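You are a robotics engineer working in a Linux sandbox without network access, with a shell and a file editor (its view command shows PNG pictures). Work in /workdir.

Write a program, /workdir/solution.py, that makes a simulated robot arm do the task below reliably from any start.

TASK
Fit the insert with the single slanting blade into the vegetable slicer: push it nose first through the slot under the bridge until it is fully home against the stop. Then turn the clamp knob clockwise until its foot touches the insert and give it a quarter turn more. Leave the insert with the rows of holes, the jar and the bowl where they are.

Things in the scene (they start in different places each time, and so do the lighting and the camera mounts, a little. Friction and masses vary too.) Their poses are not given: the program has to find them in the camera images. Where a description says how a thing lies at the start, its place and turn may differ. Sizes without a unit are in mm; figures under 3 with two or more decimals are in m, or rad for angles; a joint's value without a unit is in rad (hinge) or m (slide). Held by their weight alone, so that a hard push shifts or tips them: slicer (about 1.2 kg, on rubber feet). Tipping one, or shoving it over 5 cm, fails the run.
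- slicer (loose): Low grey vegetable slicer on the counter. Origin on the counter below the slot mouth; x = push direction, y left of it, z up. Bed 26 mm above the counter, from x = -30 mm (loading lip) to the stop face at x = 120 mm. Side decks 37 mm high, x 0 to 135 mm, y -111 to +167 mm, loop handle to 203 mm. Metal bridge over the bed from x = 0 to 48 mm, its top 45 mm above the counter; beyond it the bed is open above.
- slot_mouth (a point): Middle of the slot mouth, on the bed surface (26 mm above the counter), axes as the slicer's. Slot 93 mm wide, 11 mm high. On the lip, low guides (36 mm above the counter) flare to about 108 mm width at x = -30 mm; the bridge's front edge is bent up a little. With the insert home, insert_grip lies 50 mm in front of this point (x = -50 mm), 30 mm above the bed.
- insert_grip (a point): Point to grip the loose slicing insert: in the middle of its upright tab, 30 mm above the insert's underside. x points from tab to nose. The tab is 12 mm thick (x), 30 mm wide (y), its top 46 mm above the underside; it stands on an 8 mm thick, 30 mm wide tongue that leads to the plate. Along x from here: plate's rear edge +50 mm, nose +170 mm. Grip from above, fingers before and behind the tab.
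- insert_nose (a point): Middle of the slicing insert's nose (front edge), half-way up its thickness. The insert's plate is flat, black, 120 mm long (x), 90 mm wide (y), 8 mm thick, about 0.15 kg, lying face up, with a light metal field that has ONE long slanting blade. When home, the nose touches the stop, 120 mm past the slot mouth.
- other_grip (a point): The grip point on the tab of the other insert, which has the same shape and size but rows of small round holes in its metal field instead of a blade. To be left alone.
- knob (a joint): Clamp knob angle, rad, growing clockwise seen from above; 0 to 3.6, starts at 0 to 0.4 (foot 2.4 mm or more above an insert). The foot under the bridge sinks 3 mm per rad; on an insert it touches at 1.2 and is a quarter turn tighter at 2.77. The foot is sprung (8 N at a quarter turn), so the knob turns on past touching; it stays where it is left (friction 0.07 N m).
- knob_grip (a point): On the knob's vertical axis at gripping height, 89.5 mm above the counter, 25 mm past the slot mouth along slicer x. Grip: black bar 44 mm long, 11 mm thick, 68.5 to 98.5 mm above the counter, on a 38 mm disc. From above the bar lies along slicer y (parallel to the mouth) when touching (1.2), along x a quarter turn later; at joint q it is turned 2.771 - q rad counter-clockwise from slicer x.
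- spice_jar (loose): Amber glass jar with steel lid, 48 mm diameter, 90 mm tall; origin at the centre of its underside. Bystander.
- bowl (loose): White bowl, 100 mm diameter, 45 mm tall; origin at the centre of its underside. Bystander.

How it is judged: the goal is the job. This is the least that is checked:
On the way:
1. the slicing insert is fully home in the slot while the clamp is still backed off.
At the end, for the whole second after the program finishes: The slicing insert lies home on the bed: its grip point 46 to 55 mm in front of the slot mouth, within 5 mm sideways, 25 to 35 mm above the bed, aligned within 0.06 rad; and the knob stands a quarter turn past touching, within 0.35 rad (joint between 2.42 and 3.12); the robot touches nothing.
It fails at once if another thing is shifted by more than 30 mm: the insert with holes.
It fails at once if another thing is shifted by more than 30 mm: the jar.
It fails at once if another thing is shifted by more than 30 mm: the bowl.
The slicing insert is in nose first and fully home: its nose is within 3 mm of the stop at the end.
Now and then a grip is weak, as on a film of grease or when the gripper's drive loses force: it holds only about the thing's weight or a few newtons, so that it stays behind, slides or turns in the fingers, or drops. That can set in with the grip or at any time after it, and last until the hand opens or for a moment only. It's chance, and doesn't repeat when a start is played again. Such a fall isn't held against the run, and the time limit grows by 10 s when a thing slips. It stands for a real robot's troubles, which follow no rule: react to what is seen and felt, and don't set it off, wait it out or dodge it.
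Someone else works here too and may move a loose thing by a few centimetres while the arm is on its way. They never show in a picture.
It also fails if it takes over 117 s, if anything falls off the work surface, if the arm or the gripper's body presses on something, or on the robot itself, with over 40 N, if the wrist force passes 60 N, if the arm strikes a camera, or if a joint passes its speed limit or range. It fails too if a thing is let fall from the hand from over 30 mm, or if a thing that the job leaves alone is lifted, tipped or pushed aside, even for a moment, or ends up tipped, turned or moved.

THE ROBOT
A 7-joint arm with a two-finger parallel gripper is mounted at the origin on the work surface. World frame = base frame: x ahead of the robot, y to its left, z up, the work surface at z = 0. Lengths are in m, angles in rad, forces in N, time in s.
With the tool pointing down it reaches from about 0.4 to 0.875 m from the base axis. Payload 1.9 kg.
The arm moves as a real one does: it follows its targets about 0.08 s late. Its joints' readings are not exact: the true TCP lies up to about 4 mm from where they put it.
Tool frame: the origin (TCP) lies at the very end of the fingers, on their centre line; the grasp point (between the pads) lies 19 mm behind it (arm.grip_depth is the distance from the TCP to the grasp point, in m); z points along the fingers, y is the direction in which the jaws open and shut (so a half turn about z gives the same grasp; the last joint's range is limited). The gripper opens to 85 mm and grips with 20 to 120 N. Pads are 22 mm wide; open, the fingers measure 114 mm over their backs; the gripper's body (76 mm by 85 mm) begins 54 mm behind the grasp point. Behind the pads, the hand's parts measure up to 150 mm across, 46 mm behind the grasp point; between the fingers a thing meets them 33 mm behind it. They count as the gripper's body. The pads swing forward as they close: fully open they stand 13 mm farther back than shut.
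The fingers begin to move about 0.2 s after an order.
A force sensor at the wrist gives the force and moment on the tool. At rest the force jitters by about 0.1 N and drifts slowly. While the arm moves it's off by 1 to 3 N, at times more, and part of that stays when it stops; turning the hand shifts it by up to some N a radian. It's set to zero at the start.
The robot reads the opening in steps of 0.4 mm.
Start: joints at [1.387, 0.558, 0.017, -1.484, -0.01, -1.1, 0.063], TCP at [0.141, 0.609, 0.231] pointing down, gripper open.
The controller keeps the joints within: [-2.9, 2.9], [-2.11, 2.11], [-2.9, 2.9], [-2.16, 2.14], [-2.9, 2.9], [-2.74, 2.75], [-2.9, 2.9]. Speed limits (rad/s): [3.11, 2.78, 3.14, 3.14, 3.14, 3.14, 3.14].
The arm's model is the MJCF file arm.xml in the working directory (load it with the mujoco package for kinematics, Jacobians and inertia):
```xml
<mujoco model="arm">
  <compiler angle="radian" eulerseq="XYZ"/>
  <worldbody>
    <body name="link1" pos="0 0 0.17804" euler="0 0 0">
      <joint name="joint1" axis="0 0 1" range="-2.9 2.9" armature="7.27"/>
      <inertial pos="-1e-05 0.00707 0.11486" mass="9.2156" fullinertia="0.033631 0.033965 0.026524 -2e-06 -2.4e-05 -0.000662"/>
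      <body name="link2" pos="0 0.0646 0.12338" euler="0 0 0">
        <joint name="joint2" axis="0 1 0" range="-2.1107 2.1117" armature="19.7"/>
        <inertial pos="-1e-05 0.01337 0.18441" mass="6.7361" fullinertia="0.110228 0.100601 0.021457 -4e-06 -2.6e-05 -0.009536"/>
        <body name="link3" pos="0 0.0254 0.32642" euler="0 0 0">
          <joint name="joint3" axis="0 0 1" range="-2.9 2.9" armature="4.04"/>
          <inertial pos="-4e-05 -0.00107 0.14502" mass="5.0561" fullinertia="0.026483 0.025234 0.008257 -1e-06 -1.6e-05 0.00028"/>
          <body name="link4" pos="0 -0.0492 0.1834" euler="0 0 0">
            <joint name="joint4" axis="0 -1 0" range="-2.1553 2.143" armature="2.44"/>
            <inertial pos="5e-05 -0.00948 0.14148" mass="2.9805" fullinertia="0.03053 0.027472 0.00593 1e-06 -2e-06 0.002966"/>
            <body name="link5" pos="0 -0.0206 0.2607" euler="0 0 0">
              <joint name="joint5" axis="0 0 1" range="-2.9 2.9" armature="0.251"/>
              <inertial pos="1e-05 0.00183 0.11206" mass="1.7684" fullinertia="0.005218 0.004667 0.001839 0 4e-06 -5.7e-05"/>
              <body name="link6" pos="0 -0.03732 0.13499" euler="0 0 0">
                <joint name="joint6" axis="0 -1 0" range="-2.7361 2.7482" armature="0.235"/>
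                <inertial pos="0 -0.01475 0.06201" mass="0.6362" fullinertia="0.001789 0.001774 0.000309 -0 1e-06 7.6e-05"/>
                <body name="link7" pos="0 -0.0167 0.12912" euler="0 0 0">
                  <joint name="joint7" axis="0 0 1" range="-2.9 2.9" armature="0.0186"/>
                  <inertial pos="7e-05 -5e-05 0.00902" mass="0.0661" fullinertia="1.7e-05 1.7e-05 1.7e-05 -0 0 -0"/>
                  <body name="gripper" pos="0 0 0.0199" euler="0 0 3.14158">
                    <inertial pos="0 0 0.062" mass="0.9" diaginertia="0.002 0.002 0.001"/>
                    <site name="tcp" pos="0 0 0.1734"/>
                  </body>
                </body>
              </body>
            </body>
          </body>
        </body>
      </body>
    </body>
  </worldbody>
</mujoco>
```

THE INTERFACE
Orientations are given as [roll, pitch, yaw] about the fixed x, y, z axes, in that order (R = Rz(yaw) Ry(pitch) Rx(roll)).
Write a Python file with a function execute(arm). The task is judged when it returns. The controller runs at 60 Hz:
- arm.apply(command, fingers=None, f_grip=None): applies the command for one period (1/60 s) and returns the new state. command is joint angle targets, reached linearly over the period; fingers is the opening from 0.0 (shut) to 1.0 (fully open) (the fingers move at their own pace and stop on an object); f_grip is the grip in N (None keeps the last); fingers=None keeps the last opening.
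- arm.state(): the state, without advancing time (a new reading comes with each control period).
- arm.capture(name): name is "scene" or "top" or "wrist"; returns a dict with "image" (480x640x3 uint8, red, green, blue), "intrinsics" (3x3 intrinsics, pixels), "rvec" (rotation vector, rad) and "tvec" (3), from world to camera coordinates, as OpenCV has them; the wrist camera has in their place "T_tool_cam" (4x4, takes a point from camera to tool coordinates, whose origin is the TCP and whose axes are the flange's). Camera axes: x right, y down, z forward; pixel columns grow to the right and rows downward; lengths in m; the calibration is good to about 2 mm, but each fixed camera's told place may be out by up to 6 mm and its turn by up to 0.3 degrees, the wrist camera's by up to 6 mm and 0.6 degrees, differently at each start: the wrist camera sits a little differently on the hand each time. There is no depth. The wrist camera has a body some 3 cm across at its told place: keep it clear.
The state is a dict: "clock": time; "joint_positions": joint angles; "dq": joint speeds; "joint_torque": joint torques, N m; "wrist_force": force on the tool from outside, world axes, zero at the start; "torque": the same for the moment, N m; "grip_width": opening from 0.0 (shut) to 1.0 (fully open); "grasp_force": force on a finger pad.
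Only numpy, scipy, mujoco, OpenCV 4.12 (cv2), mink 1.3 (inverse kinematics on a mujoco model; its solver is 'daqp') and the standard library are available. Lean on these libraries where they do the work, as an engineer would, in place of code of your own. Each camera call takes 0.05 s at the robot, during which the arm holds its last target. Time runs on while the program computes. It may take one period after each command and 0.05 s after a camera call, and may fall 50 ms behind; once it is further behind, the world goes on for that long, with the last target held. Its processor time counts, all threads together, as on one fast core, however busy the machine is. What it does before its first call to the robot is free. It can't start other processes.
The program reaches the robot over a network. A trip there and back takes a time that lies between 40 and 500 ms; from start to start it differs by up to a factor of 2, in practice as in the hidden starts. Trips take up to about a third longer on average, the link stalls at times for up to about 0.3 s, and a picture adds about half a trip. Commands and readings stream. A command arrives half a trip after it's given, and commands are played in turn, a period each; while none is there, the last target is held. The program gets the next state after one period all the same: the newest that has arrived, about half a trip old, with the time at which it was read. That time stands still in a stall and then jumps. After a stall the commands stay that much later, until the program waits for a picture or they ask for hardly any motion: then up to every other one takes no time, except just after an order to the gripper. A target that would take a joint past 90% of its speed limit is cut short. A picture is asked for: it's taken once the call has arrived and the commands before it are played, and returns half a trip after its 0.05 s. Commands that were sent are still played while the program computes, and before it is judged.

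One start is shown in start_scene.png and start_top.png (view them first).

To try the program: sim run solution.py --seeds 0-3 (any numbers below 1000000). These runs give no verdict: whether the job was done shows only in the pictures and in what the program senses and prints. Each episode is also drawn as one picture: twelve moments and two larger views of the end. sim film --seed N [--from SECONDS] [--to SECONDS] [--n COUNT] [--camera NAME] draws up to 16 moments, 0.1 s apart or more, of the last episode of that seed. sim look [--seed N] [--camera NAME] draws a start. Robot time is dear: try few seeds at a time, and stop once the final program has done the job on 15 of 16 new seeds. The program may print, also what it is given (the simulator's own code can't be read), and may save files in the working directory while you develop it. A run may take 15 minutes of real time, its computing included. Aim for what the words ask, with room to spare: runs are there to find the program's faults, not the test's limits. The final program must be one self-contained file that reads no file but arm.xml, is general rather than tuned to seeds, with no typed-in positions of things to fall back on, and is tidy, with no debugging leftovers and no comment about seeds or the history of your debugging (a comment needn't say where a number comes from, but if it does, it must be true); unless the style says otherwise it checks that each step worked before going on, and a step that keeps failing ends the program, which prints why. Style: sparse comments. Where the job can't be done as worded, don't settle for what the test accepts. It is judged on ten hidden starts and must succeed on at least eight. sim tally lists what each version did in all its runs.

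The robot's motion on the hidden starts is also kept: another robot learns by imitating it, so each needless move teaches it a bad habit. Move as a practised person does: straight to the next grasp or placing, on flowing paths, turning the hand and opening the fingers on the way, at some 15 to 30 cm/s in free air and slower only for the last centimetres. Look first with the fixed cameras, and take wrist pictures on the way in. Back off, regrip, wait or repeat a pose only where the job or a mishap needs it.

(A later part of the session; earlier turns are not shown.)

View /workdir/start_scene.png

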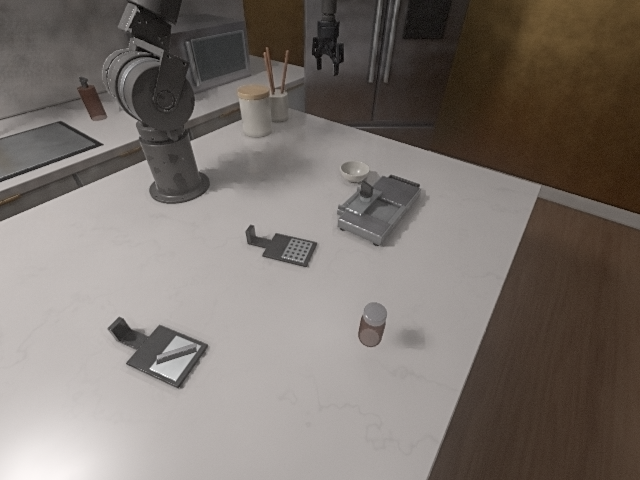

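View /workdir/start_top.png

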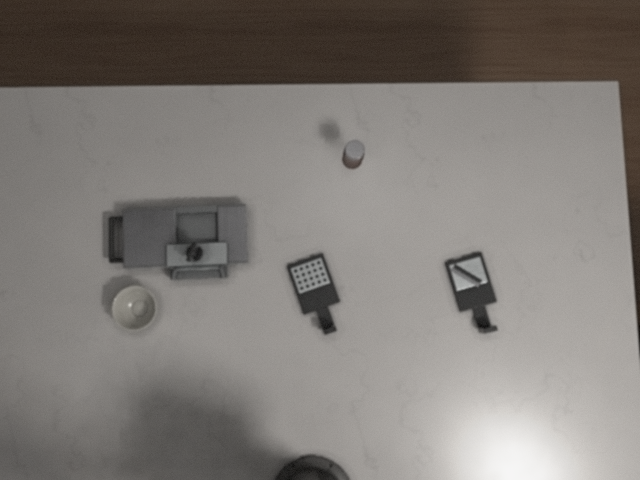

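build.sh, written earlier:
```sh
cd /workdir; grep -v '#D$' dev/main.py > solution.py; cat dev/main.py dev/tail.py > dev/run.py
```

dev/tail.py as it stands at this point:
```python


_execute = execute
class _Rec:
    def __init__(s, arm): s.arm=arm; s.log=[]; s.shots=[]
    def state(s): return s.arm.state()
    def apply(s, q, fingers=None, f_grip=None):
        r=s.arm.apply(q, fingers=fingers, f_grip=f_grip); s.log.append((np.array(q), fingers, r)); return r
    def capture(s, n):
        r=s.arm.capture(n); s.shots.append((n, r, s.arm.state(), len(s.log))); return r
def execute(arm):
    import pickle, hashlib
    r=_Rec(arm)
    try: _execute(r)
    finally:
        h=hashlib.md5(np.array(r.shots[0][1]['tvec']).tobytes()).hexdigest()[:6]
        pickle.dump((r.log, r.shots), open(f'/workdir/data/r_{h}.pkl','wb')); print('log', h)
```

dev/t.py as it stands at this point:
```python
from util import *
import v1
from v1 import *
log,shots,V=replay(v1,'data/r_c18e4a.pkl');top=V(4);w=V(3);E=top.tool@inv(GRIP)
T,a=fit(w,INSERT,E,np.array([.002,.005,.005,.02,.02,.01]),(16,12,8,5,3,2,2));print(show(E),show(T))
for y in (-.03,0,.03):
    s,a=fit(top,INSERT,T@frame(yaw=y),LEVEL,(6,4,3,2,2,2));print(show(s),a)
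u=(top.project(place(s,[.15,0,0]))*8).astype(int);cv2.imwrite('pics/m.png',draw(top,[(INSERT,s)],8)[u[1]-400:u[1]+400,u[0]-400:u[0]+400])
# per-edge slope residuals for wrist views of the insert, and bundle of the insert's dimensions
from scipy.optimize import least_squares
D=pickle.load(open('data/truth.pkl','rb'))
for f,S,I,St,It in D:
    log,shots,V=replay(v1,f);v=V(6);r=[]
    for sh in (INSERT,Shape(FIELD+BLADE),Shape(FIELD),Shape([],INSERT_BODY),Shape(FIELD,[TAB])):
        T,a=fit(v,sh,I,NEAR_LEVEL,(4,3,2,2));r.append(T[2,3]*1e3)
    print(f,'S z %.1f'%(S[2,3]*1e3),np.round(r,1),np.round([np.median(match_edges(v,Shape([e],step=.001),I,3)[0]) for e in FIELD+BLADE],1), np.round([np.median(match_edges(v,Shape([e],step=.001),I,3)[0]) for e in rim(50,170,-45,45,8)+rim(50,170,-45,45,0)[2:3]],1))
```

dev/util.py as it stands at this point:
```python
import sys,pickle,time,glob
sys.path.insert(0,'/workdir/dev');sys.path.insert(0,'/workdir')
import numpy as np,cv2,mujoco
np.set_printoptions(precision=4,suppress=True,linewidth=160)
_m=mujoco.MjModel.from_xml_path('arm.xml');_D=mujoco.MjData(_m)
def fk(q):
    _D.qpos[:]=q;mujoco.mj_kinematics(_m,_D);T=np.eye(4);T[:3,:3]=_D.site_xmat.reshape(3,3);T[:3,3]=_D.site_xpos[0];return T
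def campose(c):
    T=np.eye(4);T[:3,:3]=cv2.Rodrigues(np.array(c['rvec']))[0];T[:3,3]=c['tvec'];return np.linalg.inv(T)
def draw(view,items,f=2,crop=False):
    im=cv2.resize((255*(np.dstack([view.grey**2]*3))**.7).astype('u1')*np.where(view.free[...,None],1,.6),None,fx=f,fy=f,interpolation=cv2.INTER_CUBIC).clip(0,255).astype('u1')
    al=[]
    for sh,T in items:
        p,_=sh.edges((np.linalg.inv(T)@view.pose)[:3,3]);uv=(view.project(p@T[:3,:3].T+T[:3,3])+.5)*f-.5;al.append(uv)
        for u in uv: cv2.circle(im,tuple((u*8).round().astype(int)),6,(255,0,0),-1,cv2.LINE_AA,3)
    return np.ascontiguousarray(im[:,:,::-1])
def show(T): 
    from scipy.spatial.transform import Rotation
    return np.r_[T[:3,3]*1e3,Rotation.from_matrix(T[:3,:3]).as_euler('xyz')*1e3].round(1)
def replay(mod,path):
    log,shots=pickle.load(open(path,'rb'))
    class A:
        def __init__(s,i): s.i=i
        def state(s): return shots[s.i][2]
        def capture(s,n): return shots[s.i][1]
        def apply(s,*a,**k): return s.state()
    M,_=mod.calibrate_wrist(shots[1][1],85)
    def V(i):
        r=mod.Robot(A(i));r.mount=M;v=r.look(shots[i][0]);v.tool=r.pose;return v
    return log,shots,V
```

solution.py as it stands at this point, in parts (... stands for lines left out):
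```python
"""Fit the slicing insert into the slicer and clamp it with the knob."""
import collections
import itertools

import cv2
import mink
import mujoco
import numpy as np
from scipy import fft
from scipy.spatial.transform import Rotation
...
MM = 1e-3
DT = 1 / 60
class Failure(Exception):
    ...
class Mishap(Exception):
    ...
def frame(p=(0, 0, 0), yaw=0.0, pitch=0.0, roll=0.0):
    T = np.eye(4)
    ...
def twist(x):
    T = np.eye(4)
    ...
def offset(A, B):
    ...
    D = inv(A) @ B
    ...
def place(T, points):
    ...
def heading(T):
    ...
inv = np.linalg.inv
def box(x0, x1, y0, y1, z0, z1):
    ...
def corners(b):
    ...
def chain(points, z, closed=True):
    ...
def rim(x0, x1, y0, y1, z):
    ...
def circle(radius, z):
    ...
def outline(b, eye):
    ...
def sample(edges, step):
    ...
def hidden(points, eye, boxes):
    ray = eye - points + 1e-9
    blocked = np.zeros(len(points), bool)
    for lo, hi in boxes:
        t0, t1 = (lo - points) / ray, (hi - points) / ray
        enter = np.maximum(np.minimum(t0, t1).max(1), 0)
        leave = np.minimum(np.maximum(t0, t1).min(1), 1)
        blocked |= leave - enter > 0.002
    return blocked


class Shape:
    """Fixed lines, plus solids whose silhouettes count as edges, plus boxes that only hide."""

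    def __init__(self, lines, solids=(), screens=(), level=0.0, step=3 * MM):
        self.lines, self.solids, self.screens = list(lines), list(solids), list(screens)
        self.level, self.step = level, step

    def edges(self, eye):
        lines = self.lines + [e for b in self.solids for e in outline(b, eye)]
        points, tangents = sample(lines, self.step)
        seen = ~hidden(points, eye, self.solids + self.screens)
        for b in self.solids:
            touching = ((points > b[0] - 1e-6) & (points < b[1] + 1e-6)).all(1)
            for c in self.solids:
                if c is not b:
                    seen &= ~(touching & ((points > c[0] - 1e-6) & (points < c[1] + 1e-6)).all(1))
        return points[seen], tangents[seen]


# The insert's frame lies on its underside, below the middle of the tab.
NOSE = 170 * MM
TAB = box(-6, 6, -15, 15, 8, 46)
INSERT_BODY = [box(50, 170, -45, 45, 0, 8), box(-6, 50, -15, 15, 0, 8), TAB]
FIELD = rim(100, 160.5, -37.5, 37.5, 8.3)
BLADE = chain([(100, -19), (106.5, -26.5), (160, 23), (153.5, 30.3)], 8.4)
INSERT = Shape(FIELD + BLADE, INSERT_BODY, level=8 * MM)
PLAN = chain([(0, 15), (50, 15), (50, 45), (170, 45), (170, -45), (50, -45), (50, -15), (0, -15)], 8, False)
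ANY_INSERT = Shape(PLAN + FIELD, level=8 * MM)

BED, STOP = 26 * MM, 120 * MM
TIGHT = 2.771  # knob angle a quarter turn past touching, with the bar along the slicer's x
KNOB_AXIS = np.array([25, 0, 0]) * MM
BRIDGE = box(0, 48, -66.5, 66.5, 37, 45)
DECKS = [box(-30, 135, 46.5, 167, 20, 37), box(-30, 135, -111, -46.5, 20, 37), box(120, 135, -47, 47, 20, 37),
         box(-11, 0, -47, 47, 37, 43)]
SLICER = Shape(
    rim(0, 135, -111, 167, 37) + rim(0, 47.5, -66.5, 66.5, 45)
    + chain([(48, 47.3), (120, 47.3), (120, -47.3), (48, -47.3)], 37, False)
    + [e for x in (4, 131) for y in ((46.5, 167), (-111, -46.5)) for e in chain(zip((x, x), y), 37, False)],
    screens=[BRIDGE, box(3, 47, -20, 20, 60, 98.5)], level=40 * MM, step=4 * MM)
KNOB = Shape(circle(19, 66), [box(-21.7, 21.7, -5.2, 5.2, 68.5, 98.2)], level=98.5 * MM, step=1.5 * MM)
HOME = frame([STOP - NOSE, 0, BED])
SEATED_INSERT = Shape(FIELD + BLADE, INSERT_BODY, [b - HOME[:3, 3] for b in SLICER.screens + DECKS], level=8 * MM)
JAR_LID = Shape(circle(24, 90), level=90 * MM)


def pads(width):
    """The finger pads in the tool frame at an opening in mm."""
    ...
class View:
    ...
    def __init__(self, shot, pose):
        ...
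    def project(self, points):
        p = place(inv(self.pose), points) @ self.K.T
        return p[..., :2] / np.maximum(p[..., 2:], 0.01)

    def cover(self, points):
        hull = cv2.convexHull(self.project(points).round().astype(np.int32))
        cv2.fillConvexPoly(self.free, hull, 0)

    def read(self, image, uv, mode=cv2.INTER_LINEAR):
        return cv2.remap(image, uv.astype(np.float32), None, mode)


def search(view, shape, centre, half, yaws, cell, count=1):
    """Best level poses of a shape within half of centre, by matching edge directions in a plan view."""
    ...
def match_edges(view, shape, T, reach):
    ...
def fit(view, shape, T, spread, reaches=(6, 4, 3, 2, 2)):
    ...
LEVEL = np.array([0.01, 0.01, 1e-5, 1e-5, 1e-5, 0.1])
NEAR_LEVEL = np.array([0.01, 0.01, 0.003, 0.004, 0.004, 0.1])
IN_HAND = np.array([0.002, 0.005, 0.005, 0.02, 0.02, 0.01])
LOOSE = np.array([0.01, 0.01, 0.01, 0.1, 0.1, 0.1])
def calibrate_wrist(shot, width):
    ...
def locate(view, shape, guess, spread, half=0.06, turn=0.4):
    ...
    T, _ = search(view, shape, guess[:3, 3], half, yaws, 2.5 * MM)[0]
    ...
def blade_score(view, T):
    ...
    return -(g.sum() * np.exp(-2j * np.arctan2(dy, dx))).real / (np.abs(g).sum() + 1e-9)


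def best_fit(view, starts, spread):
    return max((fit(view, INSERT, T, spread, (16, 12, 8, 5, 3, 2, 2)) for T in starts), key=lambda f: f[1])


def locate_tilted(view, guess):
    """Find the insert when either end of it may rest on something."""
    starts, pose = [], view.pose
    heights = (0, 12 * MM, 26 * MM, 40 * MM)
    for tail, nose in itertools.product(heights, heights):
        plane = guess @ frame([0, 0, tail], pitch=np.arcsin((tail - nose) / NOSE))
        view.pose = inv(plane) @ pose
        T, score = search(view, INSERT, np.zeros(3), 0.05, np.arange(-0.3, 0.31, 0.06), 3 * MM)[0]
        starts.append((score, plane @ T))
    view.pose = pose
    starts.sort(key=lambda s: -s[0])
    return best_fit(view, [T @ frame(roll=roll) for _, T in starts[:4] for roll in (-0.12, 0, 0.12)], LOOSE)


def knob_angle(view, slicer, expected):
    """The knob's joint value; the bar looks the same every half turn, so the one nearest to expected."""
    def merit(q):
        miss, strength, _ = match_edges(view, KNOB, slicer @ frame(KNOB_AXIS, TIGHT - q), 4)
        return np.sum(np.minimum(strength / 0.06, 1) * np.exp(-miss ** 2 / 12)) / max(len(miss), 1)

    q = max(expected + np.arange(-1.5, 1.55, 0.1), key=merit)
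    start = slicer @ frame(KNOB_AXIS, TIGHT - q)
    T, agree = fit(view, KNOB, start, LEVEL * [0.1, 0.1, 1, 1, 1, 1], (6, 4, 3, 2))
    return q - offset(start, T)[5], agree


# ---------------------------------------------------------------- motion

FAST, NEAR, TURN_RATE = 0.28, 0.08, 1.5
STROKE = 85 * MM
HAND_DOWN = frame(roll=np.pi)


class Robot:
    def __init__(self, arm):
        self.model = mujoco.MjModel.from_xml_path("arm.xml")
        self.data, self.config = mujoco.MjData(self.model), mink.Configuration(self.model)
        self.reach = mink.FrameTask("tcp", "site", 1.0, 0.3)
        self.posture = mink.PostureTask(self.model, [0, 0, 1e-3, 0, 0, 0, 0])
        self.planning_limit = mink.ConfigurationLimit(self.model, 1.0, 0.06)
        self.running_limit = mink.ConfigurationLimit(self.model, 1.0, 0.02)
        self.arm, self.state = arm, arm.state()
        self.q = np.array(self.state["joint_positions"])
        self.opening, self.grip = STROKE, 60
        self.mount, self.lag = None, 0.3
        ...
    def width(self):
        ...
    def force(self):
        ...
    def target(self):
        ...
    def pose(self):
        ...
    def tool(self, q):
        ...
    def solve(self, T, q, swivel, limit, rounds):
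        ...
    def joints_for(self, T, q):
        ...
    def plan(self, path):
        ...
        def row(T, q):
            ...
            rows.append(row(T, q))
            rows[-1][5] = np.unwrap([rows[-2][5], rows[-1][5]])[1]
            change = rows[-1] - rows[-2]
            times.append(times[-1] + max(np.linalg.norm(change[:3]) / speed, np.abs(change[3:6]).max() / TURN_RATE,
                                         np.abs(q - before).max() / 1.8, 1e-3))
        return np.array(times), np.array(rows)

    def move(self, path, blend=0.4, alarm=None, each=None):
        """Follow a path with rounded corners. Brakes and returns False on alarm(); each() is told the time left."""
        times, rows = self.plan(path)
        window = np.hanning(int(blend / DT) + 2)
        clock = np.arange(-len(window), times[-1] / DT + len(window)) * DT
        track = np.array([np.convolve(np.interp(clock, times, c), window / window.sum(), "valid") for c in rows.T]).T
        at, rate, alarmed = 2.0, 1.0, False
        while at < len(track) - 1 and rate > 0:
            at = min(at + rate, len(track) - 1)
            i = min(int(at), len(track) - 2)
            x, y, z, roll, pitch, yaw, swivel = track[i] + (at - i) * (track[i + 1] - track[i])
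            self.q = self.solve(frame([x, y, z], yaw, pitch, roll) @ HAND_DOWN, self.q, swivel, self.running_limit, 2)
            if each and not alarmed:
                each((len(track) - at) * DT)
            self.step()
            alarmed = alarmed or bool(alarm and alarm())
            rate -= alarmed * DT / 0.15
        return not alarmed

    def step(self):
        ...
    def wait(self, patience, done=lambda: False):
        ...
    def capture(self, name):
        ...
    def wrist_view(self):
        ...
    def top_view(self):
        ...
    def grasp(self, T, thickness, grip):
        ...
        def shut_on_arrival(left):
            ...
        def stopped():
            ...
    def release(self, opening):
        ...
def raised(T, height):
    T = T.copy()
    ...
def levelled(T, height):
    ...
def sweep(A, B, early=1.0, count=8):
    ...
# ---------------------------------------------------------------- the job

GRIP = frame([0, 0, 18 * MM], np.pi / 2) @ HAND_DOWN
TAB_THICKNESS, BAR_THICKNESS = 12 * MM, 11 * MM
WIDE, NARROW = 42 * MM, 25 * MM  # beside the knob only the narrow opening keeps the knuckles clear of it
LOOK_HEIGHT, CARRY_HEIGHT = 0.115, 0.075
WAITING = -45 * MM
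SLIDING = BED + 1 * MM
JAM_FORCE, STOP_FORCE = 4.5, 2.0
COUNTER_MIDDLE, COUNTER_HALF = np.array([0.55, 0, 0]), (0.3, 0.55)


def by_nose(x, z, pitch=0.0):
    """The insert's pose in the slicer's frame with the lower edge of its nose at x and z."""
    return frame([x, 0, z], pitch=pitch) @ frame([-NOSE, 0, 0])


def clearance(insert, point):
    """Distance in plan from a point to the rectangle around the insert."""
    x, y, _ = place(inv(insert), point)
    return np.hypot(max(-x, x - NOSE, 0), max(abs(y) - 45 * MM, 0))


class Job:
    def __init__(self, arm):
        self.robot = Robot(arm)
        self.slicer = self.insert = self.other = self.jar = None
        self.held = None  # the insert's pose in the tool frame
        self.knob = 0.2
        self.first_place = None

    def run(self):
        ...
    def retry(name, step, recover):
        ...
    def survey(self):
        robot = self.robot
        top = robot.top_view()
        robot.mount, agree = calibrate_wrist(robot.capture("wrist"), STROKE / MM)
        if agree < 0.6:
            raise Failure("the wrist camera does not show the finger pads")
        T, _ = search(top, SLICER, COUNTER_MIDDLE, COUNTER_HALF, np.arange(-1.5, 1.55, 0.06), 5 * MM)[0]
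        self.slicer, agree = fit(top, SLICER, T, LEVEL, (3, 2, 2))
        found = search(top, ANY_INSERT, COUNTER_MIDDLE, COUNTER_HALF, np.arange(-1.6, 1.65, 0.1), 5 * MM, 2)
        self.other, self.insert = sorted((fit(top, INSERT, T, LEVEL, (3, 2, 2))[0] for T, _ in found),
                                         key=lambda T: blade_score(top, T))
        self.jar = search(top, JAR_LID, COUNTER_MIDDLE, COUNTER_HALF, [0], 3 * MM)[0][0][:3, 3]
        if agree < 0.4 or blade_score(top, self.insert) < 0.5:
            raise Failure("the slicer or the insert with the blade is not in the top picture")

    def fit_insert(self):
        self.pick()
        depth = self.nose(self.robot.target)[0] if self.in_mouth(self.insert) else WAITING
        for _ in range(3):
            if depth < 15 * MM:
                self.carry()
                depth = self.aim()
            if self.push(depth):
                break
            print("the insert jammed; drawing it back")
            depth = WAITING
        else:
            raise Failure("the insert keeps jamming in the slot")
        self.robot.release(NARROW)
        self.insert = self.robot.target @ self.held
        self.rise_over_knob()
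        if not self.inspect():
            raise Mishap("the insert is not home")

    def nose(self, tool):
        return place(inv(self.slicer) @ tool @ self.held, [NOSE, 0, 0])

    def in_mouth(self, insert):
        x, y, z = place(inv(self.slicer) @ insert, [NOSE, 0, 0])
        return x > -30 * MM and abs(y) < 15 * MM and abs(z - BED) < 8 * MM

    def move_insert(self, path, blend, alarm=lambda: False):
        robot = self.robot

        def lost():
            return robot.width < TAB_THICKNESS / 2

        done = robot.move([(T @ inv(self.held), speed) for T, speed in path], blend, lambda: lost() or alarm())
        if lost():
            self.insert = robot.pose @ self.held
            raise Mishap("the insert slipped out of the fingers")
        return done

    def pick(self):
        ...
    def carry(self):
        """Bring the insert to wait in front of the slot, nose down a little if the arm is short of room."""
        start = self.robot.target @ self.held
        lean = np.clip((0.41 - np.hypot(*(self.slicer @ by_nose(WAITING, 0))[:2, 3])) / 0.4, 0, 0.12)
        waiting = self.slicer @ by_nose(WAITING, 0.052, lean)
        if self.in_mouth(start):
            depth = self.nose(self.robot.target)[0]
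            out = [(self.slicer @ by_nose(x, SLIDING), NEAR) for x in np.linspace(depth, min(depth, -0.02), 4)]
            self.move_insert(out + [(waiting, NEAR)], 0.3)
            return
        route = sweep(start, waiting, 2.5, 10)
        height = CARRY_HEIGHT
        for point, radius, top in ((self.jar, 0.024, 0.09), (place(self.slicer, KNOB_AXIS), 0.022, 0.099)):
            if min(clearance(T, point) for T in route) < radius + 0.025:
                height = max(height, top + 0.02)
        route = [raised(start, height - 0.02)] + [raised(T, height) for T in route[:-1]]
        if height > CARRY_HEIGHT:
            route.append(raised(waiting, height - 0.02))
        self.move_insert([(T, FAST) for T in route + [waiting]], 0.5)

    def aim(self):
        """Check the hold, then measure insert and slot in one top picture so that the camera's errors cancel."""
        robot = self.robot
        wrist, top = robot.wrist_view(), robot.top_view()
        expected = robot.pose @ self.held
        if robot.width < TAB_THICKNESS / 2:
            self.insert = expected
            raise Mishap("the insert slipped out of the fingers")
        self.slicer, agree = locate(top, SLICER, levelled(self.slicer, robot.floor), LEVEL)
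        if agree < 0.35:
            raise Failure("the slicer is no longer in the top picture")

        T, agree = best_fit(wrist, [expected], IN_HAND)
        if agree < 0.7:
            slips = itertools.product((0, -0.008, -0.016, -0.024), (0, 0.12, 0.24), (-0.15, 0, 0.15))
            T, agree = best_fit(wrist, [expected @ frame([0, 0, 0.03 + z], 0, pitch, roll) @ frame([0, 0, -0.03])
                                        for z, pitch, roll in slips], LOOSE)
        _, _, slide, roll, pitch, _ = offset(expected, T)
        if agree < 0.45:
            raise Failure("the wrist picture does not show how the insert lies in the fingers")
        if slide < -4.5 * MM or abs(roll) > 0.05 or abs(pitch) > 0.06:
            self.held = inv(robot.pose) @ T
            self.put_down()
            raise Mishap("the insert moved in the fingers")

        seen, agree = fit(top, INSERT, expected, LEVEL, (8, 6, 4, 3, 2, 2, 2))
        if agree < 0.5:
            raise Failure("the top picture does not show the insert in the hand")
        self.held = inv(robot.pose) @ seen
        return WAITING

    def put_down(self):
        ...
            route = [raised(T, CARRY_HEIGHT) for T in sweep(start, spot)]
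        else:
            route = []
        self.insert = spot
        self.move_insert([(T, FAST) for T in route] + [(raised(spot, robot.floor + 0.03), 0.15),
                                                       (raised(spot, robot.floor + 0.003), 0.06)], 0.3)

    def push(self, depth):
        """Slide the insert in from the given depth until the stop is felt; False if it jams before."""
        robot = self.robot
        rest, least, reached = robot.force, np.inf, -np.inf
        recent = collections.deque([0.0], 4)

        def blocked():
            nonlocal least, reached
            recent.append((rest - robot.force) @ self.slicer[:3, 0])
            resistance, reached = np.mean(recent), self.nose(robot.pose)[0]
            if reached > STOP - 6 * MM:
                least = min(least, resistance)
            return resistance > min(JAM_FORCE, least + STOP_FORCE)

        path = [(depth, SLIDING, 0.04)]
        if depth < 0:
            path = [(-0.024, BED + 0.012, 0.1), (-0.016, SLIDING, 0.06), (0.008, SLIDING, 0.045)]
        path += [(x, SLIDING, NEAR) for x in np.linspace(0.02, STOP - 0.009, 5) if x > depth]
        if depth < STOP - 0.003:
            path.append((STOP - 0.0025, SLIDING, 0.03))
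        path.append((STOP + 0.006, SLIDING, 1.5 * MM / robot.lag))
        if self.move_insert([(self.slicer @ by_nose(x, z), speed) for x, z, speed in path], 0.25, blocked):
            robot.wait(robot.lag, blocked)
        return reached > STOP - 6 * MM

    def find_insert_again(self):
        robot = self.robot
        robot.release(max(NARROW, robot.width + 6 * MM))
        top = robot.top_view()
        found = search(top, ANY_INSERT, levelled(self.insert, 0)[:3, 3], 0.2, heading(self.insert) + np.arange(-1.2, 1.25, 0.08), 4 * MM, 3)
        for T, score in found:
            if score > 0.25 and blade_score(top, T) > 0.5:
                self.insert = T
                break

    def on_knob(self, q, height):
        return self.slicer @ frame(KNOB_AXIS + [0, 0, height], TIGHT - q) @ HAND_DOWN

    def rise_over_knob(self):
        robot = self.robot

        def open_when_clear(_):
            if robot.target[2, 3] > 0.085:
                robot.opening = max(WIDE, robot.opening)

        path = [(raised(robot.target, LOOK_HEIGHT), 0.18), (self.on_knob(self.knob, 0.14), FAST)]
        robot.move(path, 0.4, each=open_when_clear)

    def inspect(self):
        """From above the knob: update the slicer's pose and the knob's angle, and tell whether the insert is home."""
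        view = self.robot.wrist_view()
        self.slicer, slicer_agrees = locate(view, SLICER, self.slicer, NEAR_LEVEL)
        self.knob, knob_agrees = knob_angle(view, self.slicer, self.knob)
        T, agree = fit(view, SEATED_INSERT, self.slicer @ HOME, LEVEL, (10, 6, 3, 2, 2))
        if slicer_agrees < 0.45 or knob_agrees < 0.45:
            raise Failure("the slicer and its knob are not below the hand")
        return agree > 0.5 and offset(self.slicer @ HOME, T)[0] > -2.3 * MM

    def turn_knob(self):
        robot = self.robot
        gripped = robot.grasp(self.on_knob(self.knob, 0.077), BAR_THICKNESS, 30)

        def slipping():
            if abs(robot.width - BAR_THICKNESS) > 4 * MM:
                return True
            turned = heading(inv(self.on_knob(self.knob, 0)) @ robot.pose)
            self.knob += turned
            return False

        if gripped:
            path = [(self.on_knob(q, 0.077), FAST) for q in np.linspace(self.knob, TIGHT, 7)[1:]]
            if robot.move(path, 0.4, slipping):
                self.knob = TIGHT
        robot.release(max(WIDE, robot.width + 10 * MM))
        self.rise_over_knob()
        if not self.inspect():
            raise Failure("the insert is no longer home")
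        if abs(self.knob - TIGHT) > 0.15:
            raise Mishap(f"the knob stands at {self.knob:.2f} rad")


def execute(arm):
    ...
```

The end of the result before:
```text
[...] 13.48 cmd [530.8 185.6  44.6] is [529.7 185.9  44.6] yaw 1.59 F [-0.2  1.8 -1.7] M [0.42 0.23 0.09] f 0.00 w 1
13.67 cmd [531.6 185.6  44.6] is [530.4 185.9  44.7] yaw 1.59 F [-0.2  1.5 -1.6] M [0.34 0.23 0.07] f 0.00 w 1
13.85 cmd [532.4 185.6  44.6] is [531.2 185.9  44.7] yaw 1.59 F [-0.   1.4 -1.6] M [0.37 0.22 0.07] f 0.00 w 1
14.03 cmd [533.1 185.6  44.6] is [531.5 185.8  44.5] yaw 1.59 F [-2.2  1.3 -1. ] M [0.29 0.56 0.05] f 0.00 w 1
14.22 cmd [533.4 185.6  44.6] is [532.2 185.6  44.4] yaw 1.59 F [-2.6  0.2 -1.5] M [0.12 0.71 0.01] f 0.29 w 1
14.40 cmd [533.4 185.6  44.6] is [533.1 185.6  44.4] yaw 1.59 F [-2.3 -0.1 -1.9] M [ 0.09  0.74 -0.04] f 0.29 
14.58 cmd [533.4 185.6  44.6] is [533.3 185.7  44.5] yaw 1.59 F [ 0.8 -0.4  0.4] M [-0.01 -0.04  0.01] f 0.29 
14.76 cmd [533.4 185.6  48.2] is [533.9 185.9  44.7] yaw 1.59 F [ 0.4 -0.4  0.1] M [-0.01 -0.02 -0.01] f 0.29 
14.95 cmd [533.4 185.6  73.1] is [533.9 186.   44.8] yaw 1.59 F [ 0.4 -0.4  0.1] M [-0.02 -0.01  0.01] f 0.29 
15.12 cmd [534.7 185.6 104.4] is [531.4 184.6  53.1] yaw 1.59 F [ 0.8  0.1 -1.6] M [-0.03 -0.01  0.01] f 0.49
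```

```bash
cd /workdir; sed -i 's/v=r.look(shots\[i\]\[0\])/v=r.top_view() if shots[i][0]=="top" else r.wrist_view()/' dev/util.py; cat > dev/t.py <<'E'
from util import *
import main
from main import *
ims=[]
for h in ('680990','ad7b37','72cfea','81be3f'):
    log,shots,V=replay(main,f'data/r_{h}.pkl');v=V(3);E=v.tool@inv(GRIP);T,a=best_fit(v,[E],IN_HAND);print(offset(E,T)*1e3,a)
    ims.append(draw(v,[(INSERT,T),(Shape([e for p in pads(shots[3][2]['grip_width']*85) for e in outline(p,place(inv(v.tool),v.pose[:3,3]))]),v.tool)],2.5)[430:1130,680:])
cv2.imwrite('pics/m.png',np.vstack([np.hstack(ims[:2]),np.hstack(ims[2:])]))
E
python dev/t.py
```

View /workdir/pics/m.png

```text
[ 1.56 -1.87  0.99 -1.44  3.02  1.1 ] 0.7071428571428572
[ 1.51 -1.03  0.67 -0.4   7.6  -1.15] 0.7142857142857143
[  2.41  -1.59  -0.39   0.38 -11.79  -2.53] 0.8492063492063492
[ 1.43 -0.38  0.4  -0.84  5.98  0.37] 0.8043478260869565
```

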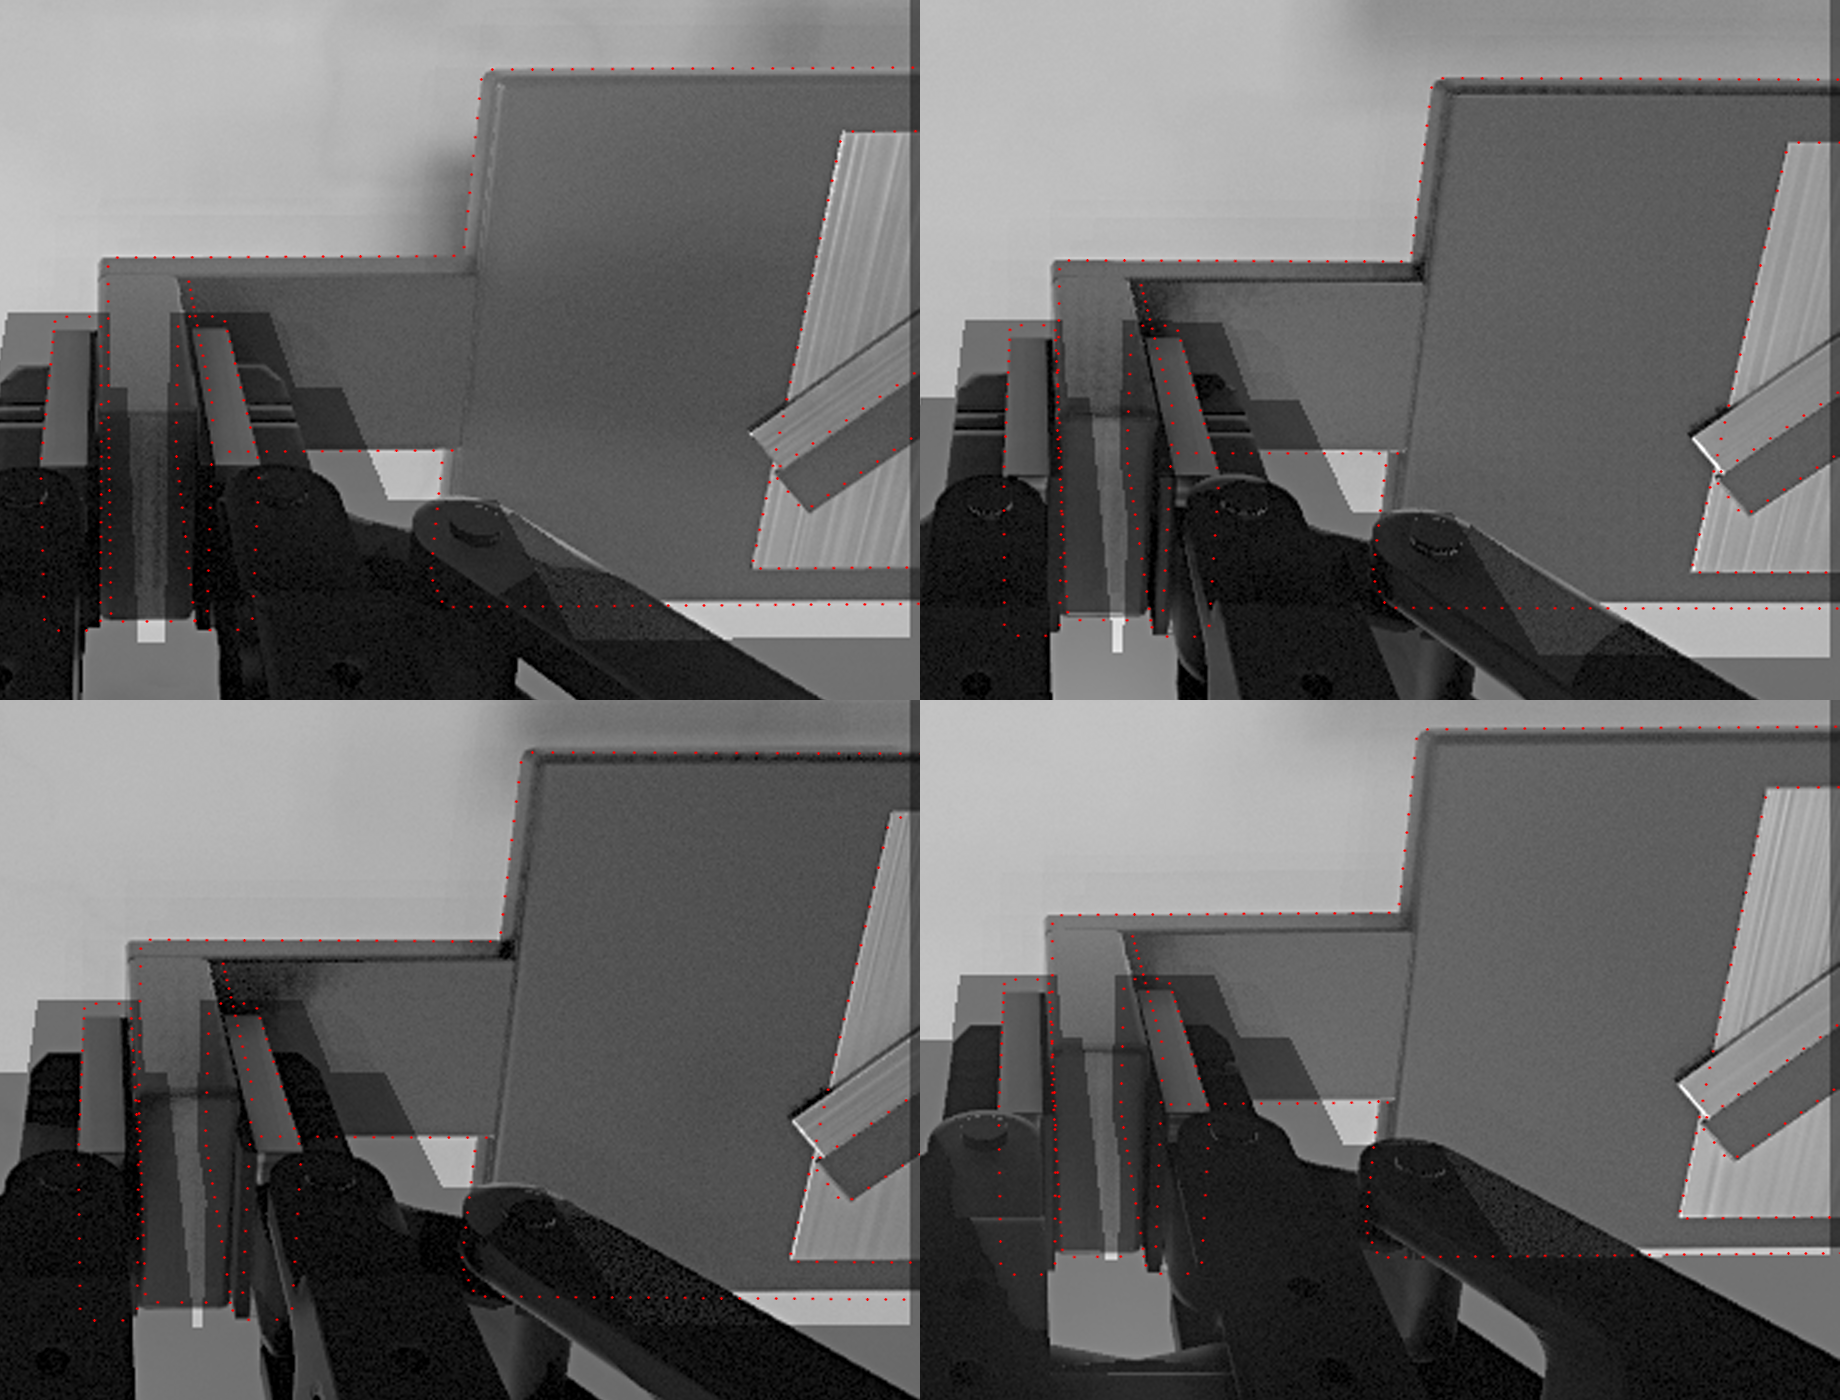

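```bash
cd /workdir; python - <<'E'
s=open('dev/main.py').read()
def rep(a,b,n=1):
    global s
    assert s.count(a)>=1,a
    s=s.replace(a,b)
def cut(a,b,new):
    global s
    i=s.index(a);j=s.index(b,i);s=s[:i]+new+s[j:]
cut("DECKS = [","SLICER = Shape(","OVERHEAD = [BRIDGE, box(-11, 0, -47, 47, 37, 43), box(4, 46, -21, 21, 60, 98.5)]\n")
rep("screens=[BRIDGE, box(3, 47, -20, 20, 60, 98.5)]","screens=OVERHEAD[::2]")
cut("HOME = frame","JAR_LID","")
rep("import itertools","import copy\nimport itertools")
rep('''    def read(self''','''    def without(self, T, boxes):
        view = copy.copy(self)
        view.free = self.free.copy()
        for b in boxes:
            view.cover(place(T, corners(b)))
        return view

    def read(self''')
cut("def locate_tilted","# ---------------------------------------------------------------- motion",'''def locate_tilted(view, guess):
    """Find the insert when either end of it may rest on something."""
    starts, tilted = [], copy.copy(view)
    for tail, nose in itertools.product((0, 12 * MM, 26 * MM, 40 * MM), repeat=2):
        plane = guess @ frame([0, 0, tail], pitch=np.arcsin((tail - nose) / NOSE))
        tilted.pose = inv(plane) @ view.pose
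        T, score = search(tilted, INSERT, np.zeros(3), 0.05, np.arange(-0.3, 0.31, 0.06), 3 * MM)[0]
        starts.append((score, plane @ T))
    starts.sort(key=lambda s: -s[0])
    return best_fit(view, [T @ frame(roll=roll) for _, T in starts[:4] for roll in (-0.12, 0, 0.12)], LOOSE)


def edge_merit(view, shape, T):
    miss, strength, _ = match_edges(view, shape, T, 4)
    return np.sum(np.minimum(strength / 0.06, 1) * np.exp(-miss ** 2 / 12)) / (len(miss) + 20)


def by_nose(x, z, pitch=0.0):
    """The insert's pose in the slicer's frame with the lower edge of its nose at x and z."""
    return frame([x, 0, z], pitch=pitch) @ frame([-NOSE, 0, 0])


def locate_in_slot(view, slicer):
    view = view.without(slicer, OVERHEAD)
    T = max((slicer @ by_nose(x, BED) for x in np.arange(STOP, 0.03, -3 * MM)), key=lambda T: edge_merit(view, INSERT, T))
    return fit(view, INSERT, T, LEVEL, (6, 4, 3, 2, 2))


def knob_angle(view, slicer, expected):
    """The knob's joint value; the bar looks the same every half turn, so the one nearest to expected."""
    def pose(q):
        return slicer @ frame(KNOB_AXIS, TIGHT - q)

    q = max(expected + np.arange(-1.5, 1.55, 0.1), key=lambda q: edge_merit(view, KNOB, pose(q)))
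    T, agree = fit(view, KNOB, pose(q), LEVEL * [0.1, 0.1, 1, 1, 1, 1], (6, 4, 3, 2))
    print('   knob', q, offset(pose(q), T) * 1e3, agree) #D
    return q - offset(pose(q), T)[5], agree


''')
i=s.index("def by_nose",s.index("the job"));j=s.index("def clearance");s=s[:i]+s[j:]
rep('''alarm=None, each=None):
        """Follow a path with rounded corners. Brakes and returns False on alarm(); each() is told the time left."""''','''alarm=None, each=None, drift=None):
        """Follow a path with rounded corners. Brakes and returns False on alarm().
        each() is told the time left; drift() gives a velocity that is laid over the path."""''')
rep("at, rate, alarmed = 2.0, 1.0, False","at, rate, alarmed, shift = 2.0, 1.0, False, np.zeros(3)")
rep('''            self.q = self.solve(frame([x, y, z], yaw, pitch, roll) @ HAND_DOWN, self.q, swivel, self.running_limit, 2)
''','''            if drift:
                shift += drift() * DT
            T = frame(shift + [x, y, z], yaw, pitch, roll) @ HAND_DOWN
            self.q = self.solve(T, self.q, swivel, self.running_limit, 2)
''')
rep("SLIDING = BED + 1 * MM\n","SLIDING = BED - 1 * MM, 0.009  # nose height and pitch that keep the nose lightly on the bed\n")
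cut("    def move_insert","    def carry",'''    def move_insert(self, path, blend, alarm=lambda: False, drift=None):
        robot = self.robot

        def holding():
            if robot.width > TAB_THICKNESS - 3 * MM:
                self.insert = robot.pose @ self.held
                return True
            return False

        hand = [(T @ inv(self.held), speed) for T, speed in path]
        done = robot.move(hand, blend, lambda: not holding() or alarm(), drift=drift)
        if not holding():
            raise Mishap("the insert slipped out of the fingers")
        return done

    def pick(self):
        robot, first = self.robot, self.first_place is None
        guess = levelled(self.insert, robot.floor)
        above = raised(guess @ frame([0.015 if first else 0.04, 0, 0]) @ GRIP, LOOK_HEIGHT if first else 0.145)
        if robot.target[2, 3] > 0.1:
            robot.opening, rise = WIDE, []
        else:
            rise = [raised(robot.target, 0.1)]
        route = rise + sweep(([robot.target] + rise)[-1], above)
        robot.move([(T, FAST) for T in route], 0.6, each=self.open_when_clear)

        view = robot.wrist_view()
        T, agree = locate(view, INSERT, guess, NEAR_LEVEL) if first else self.locate_fallen(view, guess)
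        print('insert', show(T), agree, blade_score(view, T), 'moved', offset(guess, T) * 1e3) #D
        self.unseen = agree < 0.5 or not (self.in_mouth(T) or blade_score(view, T) > 0.4)
        if self.unseen:
            raise Mishap("the insert with the blade is not below the hand")
        self.insert = T
        if first:
            self.first_place = T
            robot.floor = self.slicer[2, 3] = T[2, 3]
        if self.in_mouth(T):
            robot.opening = NARROW
        if not robot.grasp(T @ GRIP, TAB_THICKNESS, 60):
            raise Mishap("the fingers missed the tab")
        # The pads square the tab up and centre it between them.
        self.held = inv(GRIP)
        self.held[[0, 2], 3] = (inv(robot.pose) @ T)[[0, 2], 3]
        print('closed', robot.width, robot.state['clock'], show(inv(self.held))) #D

    def locate_fallen(self, view, guess):
        """After a mishap the insert may lie flat, lean on something or be part of the way into the slot."""
        flat = []
        if clearance(guess, self.slicer[:3, 3]) < 0.03:
            slicer, agree = locate(view, SLICER, self.slicer, NEAR_LEVEL, 0.03, 0.12)
            print('slicer by wrist', show(slicer), agree) #D
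            if agree > 0.6:
                self.slicer = slicer
                flat.append(locate_in_slot(view, slicer))
            view = view.without(self.slicer, OVERHEAD)
        flat.append(locate(view, INSERT, guess, NEAR_LEVEL))
        T, agree = locate_tilted(view, guess)
        print('fallen', [(show(a), b) for a, b in flat + [(T, agree)]]) #D
        return max(flat + [(T, agree - 0.1)], key=lambda f: f[1])

''')
rep("self.first_place = None\n","self.first_place, self.unseen = None, False\n")
rep("by_nose(x, SLIDING), NEAR)","by_nose(x, *SLIDING), NEAR)")
rep("if agree < 0.7:\n            slips","if agree < 0.6:\n            slips")
rep("if agree < 0.45:\n            raise Failure(\"the wrist","if agree < 0.4:\n            raise Failure(\"the wrist")
cut("    def push(self","    def on_knob",'''    def push(self, depth):
        """Slide the insert in from the given depth until the stop is felt; False if it jams before."""
        robot, axes = self.robot, self.slicer[:3, :3]
        rest, least, reached = robot.force, np.inf, depth
        loads = collections.deque([np.zeros(3)], 4)

        def blocked():
            nonlocal least, reached
            loads.append((robot.force - rest) @ axes)
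            along, _, up = np.mean(loads, 0)
            reached = self.nose(robot.pose)[0]
            if reached > STOP - 6 * MM:
                least = min(least, -along)
            return -along > min(JAM_FORCE + 0.4 * max(up, 0), least + STOP_FORCE)

        def give_way():
            # Lifting the bridge would take the weight off the slicer's feet, so the bed is the side to lean on.
            load = np.mean(loads, 0)
            excess = load - np.clip(load, [-np.inf, -1.5, -0.8], [np.inf, 1.5, 5])
            return axes @ np.clip(excess / [1, 4, 3], -1, 1) * 1.2 * MM / robot.lag

        path = []
        if depth < 0:
            path = [(by_nose(-0.024, BED + 0.012, 0.02), 0.1), (by_nose(-0.016, *SLIDING), 0.06), (by_nose(0.008, *SLIDING), 0.045)]
        marks = [(x, NEAR) for x in np.linspace(0.02, STOP - 0.009, 5)] + [(STOP - 0.0025, 0.03)]
        marks = [(depth, 0.04)] * (depth > 0) + [m for m in marks if m[0] > depth] + [(STOP + 0.006, 1.5 * MM / robot.lag)]
        path += [(by_nose(x, *SLIDING), speed) for x, speed in marks]
        if self.move_insert([(self.slicer @ T, speed) for T, speed in path], 0.25, blocked, give_way):
            robot.wait(robot.lag, blocked)
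        print('pushed', reached * 1e3, np.mean(loads, 0), least, 'nose', self.nose(robot.pose) * 1e3, robot.state['clock']) #D
        return reached > STOP - 6 * MM

    def find_insert_again(self):
        robot = self.robot
        robot.release(max(NARROW, robot.width + 6 * MM))
        if self.unseen:
            aside = raised(frame(yaw=0.5) @ robot.target, 0.2)
            robot.move([(T, FAST) for T in sweep(robot.target, aside)], 0.6)
        elif self.in_mouth(self.insert):
            return
        top = robot.top_view()
        yaws = heading(self.insert) + np.arange(-1.2, 1.25, 0.08)
        for T, _ in search(top, ANY_INSERT, self.insert[:3, 3], 0.2, yaws, 4 * MM, 3):
            T, agree = fit(top, INSERT, raised(T, robot.floor), LEVEL, (3, 2, 2))
            print('again', show(T), _, agree, blade_score(top, T)) #D
            if agree > 0.55 and blade_score(top, T) > 0.65:
                self.insert = T
                return

''')
cut("    def rise_over_knob","    def turn_knob",'''    def open_when_clear(self, _):
        if self.robot.target[2, 3] > 0.085:
            self.robot.opening = max(WIDE, self.robot.opening)

    def rise_over_knob(self):
        path = [(raised(self.robot.target, LOOK_HEIGHT), 0.18), (self.on_knob(self.knob, 0.14), FAST)]
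        self.robot.move(path, 0.4, each=self.open_when_clear)

    def inspect(self):
        """From above the knob: update the slicer's pose and the knob's angle, and tell whether the insert is home."""
        view = self.robot.wrist_view()
        self.slicer, slicer_agrees = locate(view, SLICER, self.slicer, NEAR_LEVEL)
        self.knob, knob_agrees = knob_angle(view, self.slicer, self.knob)
        T, agree = locate_in_slot(view, self.slicer)
        print('inspect', show(self.slicer), slicer_agrees, 'insert', offset(self.slicer @ by_nose(STOP, BED), T) * 1e3, agree, 'knob', self.knob) #D
        if slicer_agrees < 0.45 or knob_agrees < 0.45:
            raise Failure("the slicer and its knob are not below the hand")
        if agree < 0.5:
            return False
        self.insert = T
        return place(inv(self.slicer) @ T, [NOSE, 0, 0])[0] > STOP - 2.3 * MM

''')
rep("        self.insert = self.robot.target @ self.held\n        self.rise_over_knob()","        self.rise_over_knob()")
open('dev/main.py','w').write(s)
E
sh dev/build.sh
cat > dev/t.py <<'E'
from util import *
import main
from main import *
for h,S0 in (('680990',[.62,.115,.44]),('ad7b37',[.6,.17,0]),('72cfea',[.665,.125,.23]),('81be3f',[.58,.18,0]),('c18e4a',[.59,.16,-.03])):
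    log,shots,V=replay(main,f'data/r_{h}.pkl')
    for i in range(5,min(8,len(shots))):
        if shots[i][0]!='wrist': continue
        v=V(i);S,a=locate(v,SLICER,frame([S0[0],S0[1],0],S0[2]),NEAR_LEVEL);t=time.time();T,b=locate_in_slot(v,S);print(h,i,show(S),a,offset(S@by_nose(STOP,BED),T)*1e3,b,time.time()-t)
        if i==7:
            j=Job.__new__(Job);j.slicer=S;print(j.locate_fallen(v,levelled(T,-.003)@frame([.01,.005,0]))[1])
E
python dev/t.py
```

```text
680990 5 [623.7 114.6  -2.6  -0.2   1.1 441.1] 0.8253012048192772 [-0.32  0.17  0.    0.   -0.   -0.55] 0.9491525423728814 0.19600176811218262
680990 6 [624.  114.7  -1.3   0.9  -0.7 438.6] 0.8233766233766234 [-0.41  0.12  0.    0.    0.    0.94] 0.9635036496350365 0.17546296119689941
ad7b37 5 [600.9 170.9  -3.9  -0.7   3.3   4.7] 0.8863636363636364 [-0.21 -0.47  0.   -0.   -0.    1.57] 0.8061224489795918 0.20741748809814453
ad7b37 6 [602.2 172.2  -1.5   1.4  -0.9   7. ] 0.8260869565217391 [-0.51 -1.09  0.    0.   -0.    1.4 ] 0.8722627737226277 0.21681571006774902
72cfea 5 [695.5 138.   -3.   -0.4   1.2 260.6] 0.7441860465116279 [-25.96   0.29  -0.    -0.     0.    -2.32] 0.7796610169491526 0.20788002014160156
72cfea 7 [695.2 138.   -0.7  -0.    0.1 255.3] 0.8689138576779026 [-25.7   -0.51  -0.     0.     0.     1.98] 0.9216589861751152 0.20867180824279785
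slicer by wrist [695.2 138.   -0.7  -0.    0.1 255.3] 0.8764044943820225
fallen [(array([622. , 118.3,  25.3,  -0. ,   0.1, 257.3]), np.float64(0.9216589861751152)), (array([635.1, 119.1,   0.9,  -0.1,  -0.4, 251.5]), np.float64(0.5416666666666666)), (array([ 625.4,  134.9,   32.5, -156. ,  114.5,  142.4]), np.float64(0.5641025641025641))]
0.9216589861751152
81be3f 5 [584.7 187.5  -3.8  -1.4   2.1  10.3] 0.9185667752442996 [-1.8  -1.46 -0.    0.   -0.    9.33] 0.7303370786516854 0.22541236877441406
81be3f 6 [587.8 189.5  -2.1   2.6   0.9   7. ] 0.7953964194373402 [-1.01 -1.3  -0.    0.   -0.    7.35] 0.7949640287769785 0.18497633934020996
c18e4a 5 [593.8 160.7  -3.1  -0.4   2.6 -35.9] 0.8628048780487805 [ -1.39   0.08   0.    -0.    -0.   -10.7 ] 0.6702702702702703 0.11901235580444336
c18e4a 6 [596.2 161.6  -1.1   1.8   0.5 -35.3] 0.7717948717948718 [-0.63 -0.42 -0.    0.    0.   -4.07] 0.8545454545454545 0.12531733512878418
```

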